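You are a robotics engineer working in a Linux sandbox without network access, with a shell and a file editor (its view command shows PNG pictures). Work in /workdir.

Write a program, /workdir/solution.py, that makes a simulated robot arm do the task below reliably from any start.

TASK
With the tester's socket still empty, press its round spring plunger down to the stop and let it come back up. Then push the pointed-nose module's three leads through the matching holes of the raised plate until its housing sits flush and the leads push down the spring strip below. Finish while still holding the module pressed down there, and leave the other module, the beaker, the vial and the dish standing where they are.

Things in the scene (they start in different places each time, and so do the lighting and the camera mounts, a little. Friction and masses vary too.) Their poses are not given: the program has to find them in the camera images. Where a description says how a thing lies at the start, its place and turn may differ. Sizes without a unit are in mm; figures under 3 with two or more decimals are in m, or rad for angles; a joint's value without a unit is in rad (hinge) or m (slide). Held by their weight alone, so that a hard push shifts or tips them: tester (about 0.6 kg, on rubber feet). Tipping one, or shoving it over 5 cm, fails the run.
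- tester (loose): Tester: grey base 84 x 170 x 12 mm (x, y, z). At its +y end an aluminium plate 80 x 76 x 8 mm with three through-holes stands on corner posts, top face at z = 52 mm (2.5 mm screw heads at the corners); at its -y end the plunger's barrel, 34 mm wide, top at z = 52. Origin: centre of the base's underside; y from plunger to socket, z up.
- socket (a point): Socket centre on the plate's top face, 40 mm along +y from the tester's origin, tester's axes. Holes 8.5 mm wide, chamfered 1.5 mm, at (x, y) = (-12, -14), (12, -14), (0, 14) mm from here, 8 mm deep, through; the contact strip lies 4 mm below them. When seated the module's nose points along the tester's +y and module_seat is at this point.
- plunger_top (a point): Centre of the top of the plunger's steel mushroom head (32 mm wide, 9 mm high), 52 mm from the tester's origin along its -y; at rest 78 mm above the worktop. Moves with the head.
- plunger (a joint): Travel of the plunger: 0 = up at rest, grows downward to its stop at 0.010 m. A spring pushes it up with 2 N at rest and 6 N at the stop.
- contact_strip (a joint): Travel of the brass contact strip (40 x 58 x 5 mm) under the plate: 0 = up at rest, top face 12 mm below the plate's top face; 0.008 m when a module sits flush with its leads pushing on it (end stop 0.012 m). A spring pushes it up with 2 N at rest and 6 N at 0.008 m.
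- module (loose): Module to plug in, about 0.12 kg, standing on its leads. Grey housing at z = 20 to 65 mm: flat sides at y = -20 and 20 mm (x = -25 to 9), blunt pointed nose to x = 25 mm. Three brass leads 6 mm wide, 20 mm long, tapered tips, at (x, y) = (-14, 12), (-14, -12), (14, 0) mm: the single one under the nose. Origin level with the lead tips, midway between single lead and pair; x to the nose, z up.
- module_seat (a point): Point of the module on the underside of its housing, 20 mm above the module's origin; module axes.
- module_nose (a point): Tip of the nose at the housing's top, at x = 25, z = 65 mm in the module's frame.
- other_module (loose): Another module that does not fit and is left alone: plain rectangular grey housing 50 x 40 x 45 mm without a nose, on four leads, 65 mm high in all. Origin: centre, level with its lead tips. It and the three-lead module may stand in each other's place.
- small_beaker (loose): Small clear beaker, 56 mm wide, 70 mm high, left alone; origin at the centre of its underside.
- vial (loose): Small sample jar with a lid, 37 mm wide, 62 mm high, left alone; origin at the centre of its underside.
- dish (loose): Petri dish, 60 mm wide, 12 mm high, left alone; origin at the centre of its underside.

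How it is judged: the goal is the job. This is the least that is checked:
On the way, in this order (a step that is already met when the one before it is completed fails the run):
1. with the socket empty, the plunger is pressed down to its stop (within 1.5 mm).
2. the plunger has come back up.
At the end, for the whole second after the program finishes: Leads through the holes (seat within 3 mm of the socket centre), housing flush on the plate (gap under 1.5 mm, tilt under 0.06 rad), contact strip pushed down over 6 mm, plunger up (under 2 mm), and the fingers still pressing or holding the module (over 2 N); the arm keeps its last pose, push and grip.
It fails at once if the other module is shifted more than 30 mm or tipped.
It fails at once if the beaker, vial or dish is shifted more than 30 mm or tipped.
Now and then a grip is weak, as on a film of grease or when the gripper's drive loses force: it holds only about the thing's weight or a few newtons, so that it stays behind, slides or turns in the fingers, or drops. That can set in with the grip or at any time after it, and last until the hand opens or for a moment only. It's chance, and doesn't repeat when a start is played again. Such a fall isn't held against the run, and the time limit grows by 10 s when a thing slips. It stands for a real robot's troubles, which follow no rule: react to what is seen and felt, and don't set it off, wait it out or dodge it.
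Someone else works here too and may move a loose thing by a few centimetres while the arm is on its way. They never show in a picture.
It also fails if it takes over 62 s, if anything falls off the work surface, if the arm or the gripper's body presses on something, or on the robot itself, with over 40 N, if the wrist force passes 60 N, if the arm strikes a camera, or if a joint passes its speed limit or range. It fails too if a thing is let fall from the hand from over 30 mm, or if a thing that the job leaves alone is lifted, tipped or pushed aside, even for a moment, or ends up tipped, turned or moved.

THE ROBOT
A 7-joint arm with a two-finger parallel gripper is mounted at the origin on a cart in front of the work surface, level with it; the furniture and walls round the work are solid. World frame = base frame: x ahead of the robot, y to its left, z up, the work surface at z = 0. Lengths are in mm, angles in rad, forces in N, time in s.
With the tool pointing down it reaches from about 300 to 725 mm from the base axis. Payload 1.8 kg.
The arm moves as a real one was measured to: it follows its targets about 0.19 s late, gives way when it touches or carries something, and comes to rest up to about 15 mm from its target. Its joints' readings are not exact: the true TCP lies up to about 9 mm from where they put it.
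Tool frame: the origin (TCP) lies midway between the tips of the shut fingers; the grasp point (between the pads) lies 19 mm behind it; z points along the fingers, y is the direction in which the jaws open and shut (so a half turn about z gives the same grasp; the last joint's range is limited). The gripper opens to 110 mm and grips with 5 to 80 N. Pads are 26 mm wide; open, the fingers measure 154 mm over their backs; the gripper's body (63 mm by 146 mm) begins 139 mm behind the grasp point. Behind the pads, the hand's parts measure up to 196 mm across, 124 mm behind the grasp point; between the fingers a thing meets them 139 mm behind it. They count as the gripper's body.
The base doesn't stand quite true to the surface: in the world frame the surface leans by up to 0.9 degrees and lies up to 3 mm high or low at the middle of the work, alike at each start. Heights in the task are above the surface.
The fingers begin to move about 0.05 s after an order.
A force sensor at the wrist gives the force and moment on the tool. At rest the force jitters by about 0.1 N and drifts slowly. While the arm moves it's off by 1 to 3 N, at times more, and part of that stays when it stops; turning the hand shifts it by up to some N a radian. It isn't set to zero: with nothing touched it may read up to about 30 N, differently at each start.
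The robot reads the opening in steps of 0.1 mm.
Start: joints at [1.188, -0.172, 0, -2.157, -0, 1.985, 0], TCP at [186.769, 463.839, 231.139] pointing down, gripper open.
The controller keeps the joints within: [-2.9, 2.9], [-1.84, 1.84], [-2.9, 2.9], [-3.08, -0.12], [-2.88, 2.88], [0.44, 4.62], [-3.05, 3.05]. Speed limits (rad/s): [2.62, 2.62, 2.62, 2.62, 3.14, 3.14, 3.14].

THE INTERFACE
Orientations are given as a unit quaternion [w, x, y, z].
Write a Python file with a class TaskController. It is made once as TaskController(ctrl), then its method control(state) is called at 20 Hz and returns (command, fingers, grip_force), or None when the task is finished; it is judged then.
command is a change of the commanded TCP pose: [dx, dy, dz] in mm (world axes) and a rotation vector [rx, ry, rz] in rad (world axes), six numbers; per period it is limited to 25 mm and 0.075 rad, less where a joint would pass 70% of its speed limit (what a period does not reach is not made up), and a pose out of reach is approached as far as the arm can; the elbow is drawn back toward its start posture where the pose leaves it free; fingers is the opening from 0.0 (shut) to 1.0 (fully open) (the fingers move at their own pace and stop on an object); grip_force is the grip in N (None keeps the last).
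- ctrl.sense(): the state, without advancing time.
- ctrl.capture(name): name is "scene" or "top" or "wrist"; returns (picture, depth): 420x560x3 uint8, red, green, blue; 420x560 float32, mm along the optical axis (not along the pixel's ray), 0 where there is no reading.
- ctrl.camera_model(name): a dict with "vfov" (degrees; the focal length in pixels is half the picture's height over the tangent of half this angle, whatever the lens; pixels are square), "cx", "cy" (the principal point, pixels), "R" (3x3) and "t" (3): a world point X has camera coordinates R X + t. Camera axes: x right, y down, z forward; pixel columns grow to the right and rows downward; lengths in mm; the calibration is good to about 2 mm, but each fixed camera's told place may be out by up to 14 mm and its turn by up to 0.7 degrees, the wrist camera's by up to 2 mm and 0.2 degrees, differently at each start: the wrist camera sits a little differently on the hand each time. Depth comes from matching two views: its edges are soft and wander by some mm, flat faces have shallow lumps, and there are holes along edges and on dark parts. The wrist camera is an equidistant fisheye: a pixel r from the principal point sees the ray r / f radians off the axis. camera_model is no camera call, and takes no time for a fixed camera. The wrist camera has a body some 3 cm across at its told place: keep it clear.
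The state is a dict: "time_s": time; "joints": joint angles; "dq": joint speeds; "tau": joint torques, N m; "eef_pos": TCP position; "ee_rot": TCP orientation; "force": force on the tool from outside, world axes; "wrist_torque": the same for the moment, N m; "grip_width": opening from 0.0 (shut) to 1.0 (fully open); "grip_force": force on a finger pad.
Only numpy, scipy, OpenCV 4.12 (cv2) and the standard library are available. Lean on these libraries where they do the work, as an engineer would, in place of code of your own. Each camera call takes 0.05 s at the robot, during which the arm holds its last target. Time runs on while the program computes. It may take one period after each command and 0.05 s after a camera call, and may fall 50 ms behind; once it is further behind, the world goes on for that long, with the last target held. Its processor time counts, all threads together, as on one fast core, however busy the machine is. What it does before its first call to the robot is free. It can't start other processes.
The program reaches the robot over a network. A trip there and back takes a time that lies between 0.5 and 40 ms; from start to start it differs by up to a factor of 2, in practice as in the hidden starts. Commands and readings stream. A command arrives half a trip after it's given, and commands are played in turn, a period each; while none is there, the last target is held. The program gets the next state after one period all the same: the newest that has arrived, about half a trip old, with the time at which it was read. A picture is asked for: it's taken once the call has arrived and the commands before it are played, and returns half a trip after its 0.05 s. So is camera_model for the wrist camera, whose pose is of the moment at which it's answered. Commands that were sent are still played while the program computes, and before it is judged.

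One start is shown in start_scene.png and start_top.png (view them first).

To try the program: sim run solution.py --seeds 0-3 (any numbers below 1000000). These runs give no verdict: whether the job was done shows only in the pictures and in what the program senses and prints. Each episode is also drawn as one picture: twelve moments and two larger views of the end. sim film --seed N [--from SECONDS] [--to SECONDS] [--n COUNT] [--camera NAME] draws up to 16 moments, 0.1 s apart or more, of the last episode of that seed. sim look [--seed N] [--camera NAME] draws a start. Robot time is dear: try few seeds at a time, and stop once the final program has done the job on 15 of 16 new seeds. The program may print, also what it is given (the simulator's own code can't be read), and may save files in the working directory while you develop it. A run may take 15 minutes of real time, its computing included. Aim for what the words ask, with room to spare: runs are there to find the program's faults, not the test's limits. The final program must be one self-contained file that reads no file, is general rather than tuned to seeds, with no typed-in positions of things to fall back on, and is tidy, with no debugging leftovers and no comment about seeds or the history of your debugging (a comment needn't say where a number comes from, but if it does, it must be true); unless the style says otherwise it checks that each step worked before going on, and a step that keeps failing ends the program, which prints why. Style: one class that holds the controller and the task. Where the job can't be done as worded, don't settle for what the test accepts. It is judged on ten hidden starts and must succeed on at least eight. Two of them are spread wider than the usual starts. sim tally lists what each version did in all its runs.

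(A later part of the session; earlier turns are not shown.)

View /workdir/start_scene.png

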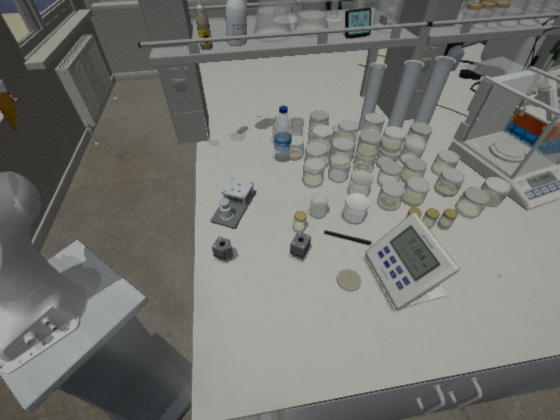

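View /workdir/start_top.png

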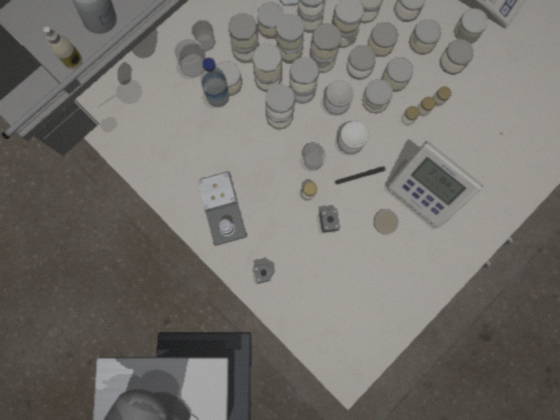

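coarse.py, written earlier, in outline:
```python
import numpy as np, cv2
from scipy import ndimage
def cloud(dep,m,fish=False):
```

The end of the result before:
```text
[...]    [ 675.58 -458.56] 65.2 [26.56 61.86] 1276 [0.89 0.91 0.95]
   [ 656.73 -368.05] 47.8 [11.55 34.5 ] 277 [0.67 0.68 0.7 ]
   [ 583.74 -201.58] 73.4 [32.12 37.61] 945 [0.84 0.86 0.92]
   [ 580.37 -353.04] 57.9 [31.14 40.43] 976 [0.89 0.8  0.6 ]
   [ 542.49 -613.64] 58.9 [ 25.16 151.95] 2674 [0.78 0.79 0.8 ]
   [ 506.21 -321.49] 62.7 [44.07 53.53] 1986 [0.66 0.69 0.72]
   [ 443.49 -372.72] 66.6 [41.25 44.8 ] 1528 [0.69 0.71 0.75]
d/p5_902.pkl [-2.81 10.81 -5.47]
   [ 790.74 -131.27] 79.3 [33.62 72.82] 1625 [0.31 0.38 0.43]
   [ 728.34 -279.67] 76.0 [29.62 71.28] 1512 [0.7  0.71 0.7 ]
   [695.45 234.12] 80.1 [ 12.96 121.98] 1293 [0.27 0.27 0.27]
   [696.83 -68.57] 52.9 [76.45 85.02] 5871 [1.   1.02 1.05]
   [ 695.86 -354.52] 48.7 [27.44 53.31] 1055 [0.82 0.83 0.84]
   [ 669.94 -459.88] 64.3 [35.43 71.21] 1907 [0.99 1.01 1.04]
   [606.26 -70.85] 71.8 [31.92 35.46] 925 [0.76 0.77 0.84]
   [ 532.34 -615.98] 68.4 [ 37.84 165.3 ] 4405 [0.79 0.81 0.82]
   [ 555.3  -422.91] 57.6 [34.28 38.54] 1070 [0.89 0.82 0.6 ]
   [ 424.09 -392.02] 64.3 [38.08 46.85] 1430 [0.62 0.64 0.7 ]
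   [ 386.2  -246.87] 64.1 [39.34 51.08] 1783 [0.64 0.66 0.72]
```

```bash
cd /workdir; cat coarse.py | sed '/^if __name__/,$d' > probe2.py; cat >> probe2.py <<'E'
import pickle,os,time
from scipy.spatial.transform import Rotation as Ro
def down(y): return Ro.from_euler('z',y)*Ro.from_euler('x',np.pi)
class TaskController:
    def __init__(s,c):
        s.c=c;s.g=s.run();s.log=[];s.shots=[];s.f=1.;s.p=None
    def control(s,st):
        s.st=st
        if s.p is None: s.p=st['eef_pos'].copy();s.R=Ro.from_quat(st['ee_rot'],scalar_first=True)
        s.log.append((st,s.p.copy(),s.R.as_rotvec()))
        try: d=next(s.g)
        except StopIteration:
            pickle.dump((s.log,s.shots),open('d/q%d.pkl'%os.getpid(),'wb'));return None
        s.p=s.p+d[:3];s.R=Ro.from_rotvec(d[3:])*s.R
        return d,s.f,30
    def move(s,p,yaw,v=300,w=1.0):
        dp=np.array(p)-s.p;dr=(down(yaw)*s.R.inv()).as_rotvec()
        n=int(max(np.linalg.norm(dp)/v*1.5,np.linalg.norm(dr)/w*1.5,.5)*20)
        t=np.linspace(0,1,n+1);u=np.diff(t*t*(3-2*t))
        for k in u: yield np.r_[dp*k,dr*k]
        for k in range(16): yield np.zeros(6)
        print(round(s.st['time_s'],2),np.round(s.p),np.round(s.st['eef_pos']-s.p,2),np.round((Ro.from_quat(s.st['ee_rot'],scalar_first=True)*s.R.inv()).as_rotvec(),4),np.round(s.st['force'],1),np.round(s.st['joints'],2))
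    def shot(s,tag):
        s.shots.append((tag,s.st,s.c.capture('wrist'),s.c.camera_model('wrist')))
    def run(s):
        c,o=coarse(*s.c.capture('top'),s.c.camera_model('top'))
        pl=[b for b in o if 5000<b['area']<6500 and abs(b['h']-52)<4 and b['size'][1]<95][0]['c']
        pg=min([b for b in o if b['h']>66],key=lambda b:abs(np.linalg.norm(b['c']-pl)-92))['c']
        ms=[b['c'] for b in o if abs(b['h']-64)<4 and b['size'][0]>35 and b['size'][1]<65 and b['col'][0]<.85]
        y=np.arctan2(*(pl-pg)[::-1]);s.f=0
        yield from s.move([*pg,180],y);s.shot('t')
        yield from s.move([*pg,110],y);s.shot('t')
        s.f=.5
        yield from s.move([*pl,130],y);s.shot('t')
        yield from s.move([*pl,100],y);s.shot('t')
        for m in ms:
            yield from s.move([*s.p[:2],140],y)
            yield from s.move([*m,140],-.5);s.shot('m')
            yield from s.move([*m,90],-.5);s.shot('m')
        yield from s.move([*m,110],1.5);s.shot('m')
        yield from s.move([*m,110],-.5)
        yield from s.move([*m,110],-2.5);s.shot('m')
        for k in range(40): yield np.array([.2,0,0,0,0,0])
        for k in range(40): yield np.array([0,.2,0,0,0,0])
        for k in range(40): yield np.array([0,0,.2,0,0,0])
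        for k in range(40): yield np.array([-.2,-.2,-.2,0,0,0])
E
sim run probe2.py --seeds 0,4; ls d pics
```

```text
seed 0: ran (39.73 s)
  peaks (forces smoothed over 0.04 s; joint_speed as a share of its limit): {'wrist_N': 1.96, 'joint_speed': 0.41}
  printed:
    4.67 [ 560. -200.  180.] [ 3.46 -1.83 -2.07] [-0.013  -0.0148 -0.0006] [  7.8   8.7 -19. ] [-0.    0.15 -0.35 -1.92  0.05  2.08 -0.38]
    6.08 [ 560. -200.  110.] [-1.73 -0.71 -4.04] [-0.0029  0.0186 -0.    ] [  8.    9.1 -18.8] [-0.14  0.24 -0.22 -1.98  0.05  2.2  -0.38]
    7.48 [ 652. -200.  130.] [ 2.77 -1.81 -1.22] [-0.0097 -0.0158  0.014 ] [  8.2   9.2 -18.8] [-0.2   0.45 -0.11 -1.6   0.05  2.07 -0.34]
    8.89 [ 652. -200.  100.] [-1.02  3.18  0.12] [0.0131 0.0096 0.01  ] [  7.9   9.1 -18.6] [-0.24  0.5  -0.07 -1.6   0.05  2.08 -0.34]
    10.3 [ 652. -200.  140.] [ 7.86  0.94 -1.34] [ 0.0044 -0.0203  0.0109] [  8.1   8.8 -18.5] [-0.26  0.46 -0.05 -1.57  0.04  2.04 -0.33]
    12.05 [ 459. -200.  140.] [ 3.11  2.74 -0.04] [0.0201 0.0113 0.0106] [  8.    7.7 -19. ] [-0.32 -0.06 -0.09 -2.27  0.01  2.19  0.07]
    13.46 [ 459. -200.   90.] [-0.65  2.54 -1.35] [0.0131 0.0118 0.0091] [  7.9   7.6 -18.8] [-0.35  0.01 -0.06 -2.34  0.01  2.33  0.07]
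    15.12 [ 459. -200.  140.] [ 9.11  1.57 -2.93] [ 0.0045 -0.0188 -0.0149] [  8.1   8.9 -18.9] [-0.36 -0.07 -0.05 -2.3   0.01  2.25 -0.4 ]
    17.27 [ 459. -471.  140.] [ 1.88 -2.15 -0.86] [-0.0184 -0.0069  0.0166] [  7.9   7.7 -18.7] [-0.67  0.37 -0.14 -1.71  0.05  2.09 -0.34]
    18.68 [ 459. -471.   90.] [ 0.78  2.96 -2.12] [0.0138 0.0068 0.012 ] [  8.    7.7 -18.6] [-0.72  0.44 -0.09 -1.73  0.05  2.15 -0.34]
    22.58 [ 459. -471.  110.] [ 5.36 -1.19 -5.59] [-0.004  -0.0118 -0.0117] [  5.   11.5 -18.7] [-0.91  0.42  0.12 -1.73 -0.05  2.15 -2.25]
    26.49 [ 459. -471.  110.] [ 3.52 -4.06 -3.92] [-0.0157 -0.0033  0.0163] [  8.    7.8 -18.5] [-0.69  0.41 -0.11 -1.73  0.04  2.15 -0.34]
    30.29 [ 459. -471.  110.] [ 4.21 -2.94 -2.87] [-0.0097 -0.0095  0.014 ] [  3.4   6.6 -18.7] [-0.66  0.41 -0.16 -1.73  0.08  2.15  1.64]
seed 4: ran (39.83 s, 0.05 s of it while the program computed)
  peaks (forces smoothed over 0.04 s; joint_speed as a share of its limit): {'wrist_N': 2.1, 'joint_speed': 0.42}
  printed:
    4.32 [604. -71. 180.] [ 3.46 -1.51 -1.93] [-0.008  -0.0173  0.003 ] [-12.9   0.3  -4.3] [ 0.17  0.19 -0.31 -1.87  0.06  2.07 -0.16]
    5.72 [604. -71. 110.] [-1.36 -0.46 -4.03] [-0.0009  0.0165  0.0035] [-12.8   0.5  -3.8] [ 0.06  0.28 -0.19 -1.92  0.06  2.18 -0.16]
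    7.12 [697. -71. 130.] [ 3.07 -0.04 -1.12] [-0.0006 -0.0177  0.0127] [-13.    0.4  -4.1] [-0.02  0.52 -0.1  -1.5   0.06  2.03 -0.15]
    8.52 [697. -71. 100.] [-1.83  2.25  0.1 ] [0.0104 0.0119 0.0099] [-13.1   0.9  -3.9] [-0.05  0.56 -0.07 -1.5   0.05  2.05 -0.14]
    9.93 [697. -71. 140.] [ 7.23  1.71 -1.24] [ 0.0076 -0.0189  0.0108] [-12.9   0.6  -3.9] [-0.07  0.52 -0.04 -1.47  0.04  2.01 -0.13]
    12.82 [ 422. -394.  140.] [ 3.47 -1.07 -1.91] [ 0.01    0.0151 -0.0055] [-12.5   1.   -3.9] [-0.57  0.17 -0.19 -1.99  0.03  2.14 -0.27]
    14.23 [ 422. -394.   90.] [ 0.51  2.71 -1.4 ] [ 0.0111  0.0106 -0.0055] [-12.4   1.1  -3.7] [-0.63  0.21 -0.12 -2.06  0.03  2.26 -0.27]
    15.84 [ 422. -394.  140.] [ 9.15 -0.94 -2.03] [-0.0042 -0.0194 -0.015 ] [-13.4   0.6  -3.9] [-0.7   0.14 -0.05 -2.03  0.02  2.19 -0.74]
    17.39 [ 387. -247.  140.] [2.11 0.88 0.53] [0.0146 0.0126 0.0136] [-12.4   1.1  -3.8] [-0.63 -0.18  0.06 -2.41  0.02  2.21 -0.1 ]
    18.8 [ 387. -247.   90.] [-0.69  2.43 -0.9 ] [0.0164 0.0084 0.0101] [-12.4   0.8  -3.9] [-0.62 -0.11  0.05 -2.48  0.02  2.35 -0.09]
    22.7 [ 387. -247.  110.] [ 6.9   0.15 -6.63] [ 0.0013 -0.0149 -0.016 ] [-12.8  -1.   -4. ] [-0.51 -0.14 -0.06 -2.47  0.    2.35 -2.05]
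    26.6 [ 387. -247.  110.] [ 4.63 -4.83 -5.88] [-0.013  -0.0069  0.0184] [-12.5   1.2  -4.2] [-0.63 -0.14  0.06 -2.47  0.    2.35 -0.09]
    30.4 [ 387. -247.  110.] [ 2.93 -5.81 -6.28] [-0.0125 -0.004   0.0179] [-10.5  -0.1  -4.3] [-0.67 -0.14  0.1  -2.47  0.01  2.35  1.91]
seed 0 drawn, picture: /workdir/pics/film_8_0.png
seed 4 drawn, picture: /workdir/pics/film_8_4.png
2 run
d:
hand.png
ortho.png
p0_868.pkl
p1_866.pkl
p2_867.pkl
p3_870.pkl
p4_905.pkl
p5_902.pkl
q1034.pkl
q1035.pkl
scene.png
scene_z.png
top.png
top_z.png
wrist.png
wrist_z.png

pics:
film_8_0.png
film_8_4.png
```

```bash
cd /workdir; cat > v3.py <<'E'
import pickle,glob,cv2,numpy as np
from coarse import cloud
np.set_printoptions(precision=2,suppress=True,linewidth=170)
for j,f in enumerate(sorted(glob.glob('d/q*.pkl'))):
    log,sh=pickle.load(open(f,'rb'))
    ims=[s[2][0][:320,120:440] for s in sh];zs=[]
    for s in sh:
        P=cloud(s[2][1],s[3],True)
        c=cv2.applyColorMap(np.clip((P[...,2]+10)*2.5,0,255).astype('u1'),cv2.COLORMAP_TURBO);c[s[2][1]==0]=0;zs.append(c[:320,120:440,::-1])
    g=lambda a:np.vstack([np.hstack(a[:5]),np.hstack(a[5:10])])
    cv2.imwrite(f'd/s{j}.png',np.vstack([g(ims),g(zs)])[...,::-1])
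    cv2.imwrite(f'd/z{j}.png',np.vstack([np.hstack([cv2.resize(sh[i][2][0][130:310,190:370],None,fx=4,fy=4,interpolation=cv2.INTER_CUBIC) for i in r]) for r in((1,3),(5,7))])[...,::-1])
for st,p,r in log[-165::4]: print(round(st['time_s'],2),p,st['eef_pos'],st['eef_pos']-p,st['force'],st['joints']*1000)
print()
for st,p,r in log[85:125]: print(round(st['time_s'],2),p,st['eef_pos'],st['eef_pos']-p,st['force'])
E
python3 v3.py
```

View /workdir/d/s0.png

View /workdir/d/z0.png

View /workdir/d/z1.png

View /workdir/pics/film_8_0.png

```text
30.2 [ 387.47 -247.23  110.  ] [ 390.79 -252.46  103.72] [ 3.32 -5.23 -6.28] [-10.44  -0.28  -4.17] [ -670.95  -135.28   102.17 -2469.46     7.23  2345.09  1905.73]
30.4 [ 387.47 -247.23  110.  ] [ 390.4  -253.04  103.72] [ 2.93 -5.81 -6.28] [-10.47  -0.12  -4.28] [ -670.6   -135.28   100.17 -2469.49     7.24  2345.06  1905.78]
30.7 [ 388.27 -247.23  110.  ] [ 390.34 -253.16  103.76] [ 2.08 -5.93 -6.24] [-10.48   0.12  -4.18] [ -665.57  -135.27    94.43 -2469.46     7.22  2345.04  1905.82]
30.9 [ 389.07 -247.23  110.  ] [ 390.68 -252.66  103.78] [ 1.61 -5.43 -6.22] [-10.42   0.02  -4.09] [ -660.38  -135.27    90.21 -2469.47     7.24  2345.05  1906.76]
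31.1 [ 389.87 -247.23  110.  ] [ 391.23 -252.21  103.97] [ 1.36 -4.98 -6.03] [-10.29  -0.11  -4.19] [ -654.68  -135.28    85.61 -2469.09     7.24  2345.03  1908.11]
31.3 [ 390.67 -247.23  110.  ] [ 391.99 -251.98  104.37] [ 1.32 -4.75 -5.63] [-10.45  -0.14  -4.23] [ -649.3   -135.27    81.19 -2468.18     7.23  2345.06  1909.42]
31.5 [ 391.47 -247.23  110.  ] [ 392.71 -251.73  104.79] [ 1.24 -4.5  -5.21] [-10.52  -0.28  -4.06] [ -644.23  -135.27    77.08 -2467.22     7.25  2344.85  1910.65]
31.7 [ 392.27 -247.23  110.  ] [ 393.39 -251.46  105.19] [ 1.12 -4.23 -4.81] [-10.58  -0.36  -4.07] [ -639.42  -135.25    73.24 -2466.2      7.21  2344.44  1911.9 ]
31.9 [ 393.07 -247.23  110.  ] [ 394.05 -251.2   105.61] [ 0.98 -3.97 -4.39] [-10.55  -0.41  -4.33] [ -634.91  -135.28    69.68 -2465.19     7.23  2343.99  1913.14]
32.1 [ 393.87 -247.23  110.  ] [ 394.7  -250.95  106.02] [ 0.83 -3.72 -3.98] [-10.61  -0.39  -4.08] [ -630.63  -135.27    66.35 -2464.16     7.22  2343.53  1914.33]
32.3 [ 394.67 -247.23  110.  ] [ 395.34 -250.71  106.43] [ 0.67 -3.48 -3.57] [-10.51  -0.43  -4.32] [ -626.6   -135.27    63.24 -2463.13     7.24  2343.06  1915.49]
32.5 [ 395.47 -247.23  110.  ] [ 396.   -250.46  106.85] [ 0.53 -3.23 -3.15] [-10.78  -0.33  -4.25] [ -622.76  -135.28    60.38 -2462.08     7.22  2342.59  1916.65]
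32.7 [ 395.47 -246.43  110.  ] [ 396.58 -250.17  107.19] [ 1.11 -3.74 -2.81] [-10.54  -0.21  -3.87] [ -619.1   -135.25    57.71 -2461.18     7.23  2342.14  1917.82]
32.9 [ 395.47 -245.63  110.  ] [ 396.92 -249.53  107.23] [ 1.45 -3.9  -2.77] [-10.99  -0.38  -4.18] [ -615.47  -135.3     55.43 -2461.11     7.24  2341.85  1919.31]
33.1 [ 395.47 -244.83  110.  ] [ 397.24 -248.8   107.18] [ 1.77 -3.97 -2.82] [-10.78  -0.42  -4.  ] [ -611.88  -135.26    53.37 -2461.12     7.24  2341.53  1920.9 ]
33.3 [ 395.47 -244.03  110.  ] [ 397.57 -248.11  107.17] [ 2.1  -4.08 -2.83] [-10.45  -0.34  -3.81] [ -608.45  -135.26    51.41 -2461.11     7.22  2341.25  1922.5 ]
33.5 [ 395.47 -243.23  110.  ] [ 397.86 -247.43  107.14] [ 2.4  -4.2  -2.86] [-10.8   -0.36  -4.2 ] [ -605.18  -135.26    49.59 -2461.11     7.22  2340.93  1924.04]
33.7 [ 395.47 -242.43  110.  ] [ 398.16 -246.74  107.12] [ 2.69 -4.31 -2.88] [-10.4   -0.42  -3.96] [ -602.05  -135.27    47.9  -2461.11     7.23  2340.6   1925.6 ]
33.9 [ 395.47 -241.63  110.  ] [ 398.47 -246.04  107.1 ] [ 3.   -4.41 -2.9 ] [-10.28  -0.22  -3.96] [ -599.01  -135.29    46.37 -2461.12     7.24  2340.28  1927.14]
34.1 [ 395.47 -240.83  110.  ] [ 398.77 -245.36  107.08] [ 3.3  -4.53 -2.92] [-10.42  -0.4   -4.3 ] [ -596.08  -135.29    44.9  -2461.11     7.23  2339.98  1928.7 ]
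34.3 [ 395.47 -240.03  110.  ] [ 399.05 -244.69  107.04] [ 3.58 -4.66 -2.96] [-10.63  -0.55  -4.04] [ -593.28  -135.26    43.55 -2461.12     7.21  2339.69  1930.23]
34.5 [ 395.47 -239.23  110.  ] [ 399.36 -243.99  107.01] [ 3.89 -4.76 -2.99] [-10.43  -0.37  -4.02] [ -590.53  -135.26    42.3  -2461.12     7.23  2339.38  1931.77]
34.7 [ 395.47 -239.23  110.8 ] [ 399.61 -243.35  106.99] [ 4.14 -4.13 -3.81] [-10.48  -0.46  -3.92] [ -587.94  -135.28    41.06 -2461.12     7.23  2339.02  1933.18]
34.9 [ 395.47 -239.23  111.6 ] [ 399.53 -243.1   106.94] [ 4.06 -3.87 -4.66] [-10.66  -0.37  -4.17] [ -585.92  -135.28    39.3  -2461.12     7.21  2338.47  1933.55]
35.1 [ 395.47 -239.23  112.4 ] [ 399.34 -243.01  106.88] [ 3.87 -3.78 -5.52] [-10.36  -0.19  -4.07] [ -584.26  -135.26    37.44 -2461.13     7.23  2337.89  1933.55]
35.3 [ 395.47 -239.23  113.2 ] [ 399.24 -242.86  106.86] [ 3.77 -3.63 -6.34] [-10.53  -0.38  -4.08] [ -582.6   -135.28    35.82 -2461.1      7.23  2337.33  1933.58]
35.5 [ 395.47 -239.23  114.  ] [ 399.11 -242.72  106.85] [ 3.64 -3.49 -7.15] [-10.49  -0.18  -3.99] [ -581.07  -135.27    34.29 -2460.96     7.22  2336.57  1933.7 ]
35.7 [ 395.47 -239.23  114.8 ] [ 399.21 -242.7   107.24] [ 3.74 -3.47 -7.56] [-10.57  -0.39  -4.14] [ -579.64  -135.27    32.89 -2459.65     7.22  2334.73  1933.77]
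35.9 [ 395.47 -239.23  115.6 ] [ 399.44 -242.78  107.85] [ 3.97 -3.55 -7.75] [-10.56  -0.27  -3.87] [ -578.33  -135.43    31.6  -2457.93     7.2   2332.57  1933.85]
36.1 [ 395.47 -239.23  116.4 ] [ 399.54 -242.79  108.62] [ 4.07 -3.56 -7.78] [-10.7    0.12  -3.99] [ -577.11  -136.38    30.37 -2456.72     7.22  2330.31  1933.94]
36.3 [ 395.47 -239.23  117.2 ] [ 399.55 -242.76  109.43] [ 4.08 -3.53 -7.77] [-10.3   -0.17  -4.01] [ -575.98  -137.75    29.22 -2455.84     7.22  2328.01  1934.01]
36.5 [ 395.47 -239.23  118.  ] [ 399.58 -242.73  110.26] [ 4.11 -3.5  -7.74] [-10.26  -0.32  -4.07] [ -574.94  -139.16    28.19 -2454.97     7.23  2325.76  1934.11]
36.7 [ 394.67 -240.03  117.2 ] [ 399.57 -242.78  110.94] [ 4.9  -2.75 -6.26] [-10.34  -0.12  -4.4 ] [ -574.01  -140.41    27.08 -2454.36     7.23  2324.06  1934.12]
36.9 [ 393.87 -240.83  116.4 ] [ 399.2  -243.41  110.99] [ 5.33 -2.58 -5.41] [-10.24  -0.18  -4.18] [ -573.8   -140.51    25.18 -2454.36     7.22  2324.04  1934.16]
37.1 [ 393.07 -241.63  115.6 ] [ 398.69 -244.25  111.  ] [ 5.62 -2.62 -4.6 ] [-10.18  -0.28  -4.49] [ -573.82  -140.51    22.91 -2454.36     7.22  2324.03  1934.13]
37.3 [ 392.27 -242.43  114.8 ] [ 398.24 -244.99  111.01] [ 5.97 -2.56 -3.79] [-10.71  -0.2   -4.18] [ -573.82  -140.52    20.91 -2454.36     7.22  2324.03  1934.12]
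37.5 [ 391.47 -243.23  114.  ] [ 397.83 -245.7   111.02] [ 6.36 -2.47 -2.98] [-10.22  -0.25  -4.23] [ -573.8   -140.51    19.01 -2454.33     7.23  2324.05  1934.14]
37.7 [ 390.67 -244.03  113.2 ] [ 397.38 -246.39  111.02] [ 6.71 -2.37 -2.18] [-10.34   0.07  -4.23] [ -573.8   -140.52    17.07 -2454.35     7.24  2324.03  1934.14]
37.9 [ 389.87 -244.83  112.4 ] [ 396.95 -247.09  111.01] [ 7.08 -2.26 -1.39] [-10.56  -0.31  -4.54] [ -573.8   -140.5     15.18 -2454.35     7.22  2324.03  1934.13]
38.1 [ 389.07 -245.63  111.6 ] [ 396.53 -247.77  111.02] [ 7.46 -2.15 -0.58] [-10.39  -0.19  -3.93] [ -573.81  -140.51    13.34 -2454.35     7.2   2324.03  1934.12]
38.3 [ 388.27 -246.43  110.8 ] [ 395.97 -248.35  110.88] [ 7.7  -1.92  0.08] [-10.49  -0.48  -4.08] [ -573.82  -140.51    11.53 -2454.68     7.22  2324.07  1934.13]
38.5 [ 387.47 -247.23  110.  ] [ 394.95 -248.61  110.32] [ 7.48 -1.38  0.32] [-10.38  -0.11  -3.89] [ -573.8   -140.53     9.75 -2456.       7.2   2324.04  1934.14]

4.47 [603.96 -70.66 178.04] [607.64 -71.58 177.85] [ 3.68 -0.92 -0.19] [-12.95   0.63  -4.21]
4.52 [603.96 -70.66 172.72] [607.71 -71.49 177.84] [ 3.74 -0.83  5.12] [-13.09   0.5   -4.01]
4.57 [603.96 -70.66 164.88] [607.68 -71.43 177.73] [ 3.72 -0.77 12.85] [-12.95   0.54  -4.1 ]
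4.62 [603.96 -70.66 155.36] [607.64 -71.26 177.46] [ 3.68 -0.6  22.1 ] [-13.05   0.55  -3.74]
4.67 [603.96 -70.66 145.  ] [607.39 -71.11 176.48] [ 3.43 -0.44 31.48] [-12.93   0.64  -3.3 ]
4.72 [603.96 -70.66 134.64] [606.64 -70.97 174.18] [ 2.68 -0.3  39.54] [-12.56   0.43  -2.82]
4.77 [603.96 -70.66 125.12] [605.34 -70.88 169.98] [ 1.38 -0.22 44.86] [-12.79   0.01  -2.03]
4.82 [603.96 -70.66 117.28] [604.72 -71.04 163.68] [ 0.75 -0.37 46.4 ] [-12.72   0.44  -1.66]
4.87 [603.96 -70.66 111.96] [604.62 -71.4  155.43] [ 0.65 -0.73 43.47] [-12.22   1.52  -1.93]
4.92 [603.96 -70.66 110.  ] [604.53 -71.83 145.73] [ 0.57 -1.17 35.73] [-12.68   1.17  -3.21]
4.97 [603.96 -70.66 110.  ] [604.19 -72.3  135.44] [ 0.22 -1.64 25.44] [-13.52   0.93  -4.37]
5.02 [603.96 -70.66 110.  ] [603.52 -72.62 125.65] [-0.45 -1.96 15.65] [-12.78   0.6   -5.18]
5.07 [603.96 -70.66 110.  ] [602.65 -72.86 117.38] [-1.32 -2.19  7.38] [-13.27   1.41  -6.17]
5.12 [603.96 -70.66 110.  ] [601.91 -72.95 111.34] [-2.06 -2.29  1.34] [-12.92   0.42  -6.16]
5.17 [603.96 -70.66 110.  ] [601.54 -72.95 107.68] [-2.42 -2.28 -2.32] [-12.67   0.76  -5.71]
5.22 [603.96 -70.66 110.  ] [601.51 -72.82 106.05] [-2.45 -2.15 -3.95] [-12.41   0.54  -5.16]
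5.27 [603.96 -70.66 110.  ] [601.56 -72.6  105.81] [-2.4  -1.94 -4.19] [-12.71   0.49  -3.72]
5.32 [603.96 -70.66 110.  ] [601.91 -72.51 106.01] [-2.06 -1.85 -3.99] [-12.83   0.49  -3.56]
5.37 [603.96 -70.66 110.  ] [602.15 -72.43 106.12] [-1.81 -1.77 -3.88] [-12.93   0.72  -3.96]
5.42 [603.96 -70.66 110.  ] [602.3  -72.34 106.17] [-1.67 -1.68 -3.83] [-12.77   0.82  -3.78]
5.47 [603.96 -70.66 110.  ] [602.38 -72.22 106.19] [-1.58 -1.55 -3.81] [-12.93   0.62  -3.84]
5.52 [603.96 -70.66 110.  ] [602.46 -72.05 106.17] [-1.51 -1.39 -3.83] [-12.7    0.68  -4.01]
5.57 [603.96 -70.66 110.  ] [602.47 -71.86 106.12] [-1.49 -1.2  -3.88] [-12.81   0.68  -3.77]
5.62 [603.96 -70.66 110.  ] [602.54 -71.61 106.07] [-1.42 -0.95 -3.93] [-12.94   0.7   -3.86]
5.67 [603.96 -70.66 110.  ] [602.58 -71.39 106.02] [-1.39 -0.73 -3.98] [-12.92   0.48  -3.91]
5.72 [603.96 -70.66 110.  ] [602.61 -71.12 105.97] [-1.36 -0.46 -4.03] [-12.82   0.48  -3.83]
5.87 [606.58 -70.67 110.56] [602.73 -70.5  105.91] [-3.85  0.17 -4.65] [-12.79   0.48  -4.14]
5.92 [613.67 -70.68 112.08] [602.73 -70.4  105.9 ] [-10.94   0.28  -6.18] [-13.     0.48  -4.04]
5.97 [624.12 -70.69 114.32] [602.84 -70.28 105.96] [-21.27   0.41  -8.36] [-12.97   0.34  -4.44]
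6.02 [636.8  -70.71 117.04] [603.58 -70.12 106.54] [-33.23   0.59 -10.5 ] [-13.42   0.52  -4.68]
6.07 [650.61 -70.74 120.  ] [605.99 -69.87 108.17] [-44.62   0.87 -11.83] [-14.31   0.48  -5.19]
6.12 [664.42 -70.76 122.96] [611.37 -69.72 111.06] [-53.05   1.04 -11.9 ] [-14.96   0.47  -5.12]
6.17 [677.11 -70.78 125.68] [619.18 -69.71 114.97] [-57.92   1.07 -10.71] [-14.61   0.67  -5.21]
6.22 [687.55 -70.79 127.92] [628.45 -69.7  119.65] [-59.1    1.09  -8.27] [-13.88   0.94  -4.25]
6.27 [694.64 -70.8  129.44] [639.04 -69.73 124.68] [-55.6    1.08  -4.76] [-14.25   0.22  -4.3 ]
6.32 [697.26 -70.81 130.  ] [650.58 -69.85 129.6 ] [-46.68   0.96  -0.4 ] [-13.75   0.24  -3.62]
6.37 [697.26 -70.81 130.  ] [662.27 -70.03 133.78] [-34.99   0.78   3.78] [-13.04   0.81  -3.19]
6.42 [697.26 -70.81 130.  ] [673.17 -70.24 136.65] [-24.09   0.57   6.65] [-11.3    0.42  -3.03]
6.47 [697.26 -70.81 130.  ] [682.3  -70.5  137.75] [-14.96   0.31   7.75] [-11.83   0.07  -3.38]
6.52 [697.26 -70.81 130.  ] [689.1  -70.77 137.16] [-8.16  0.04  7.16] [-11.41   1.01  -3.05]
```

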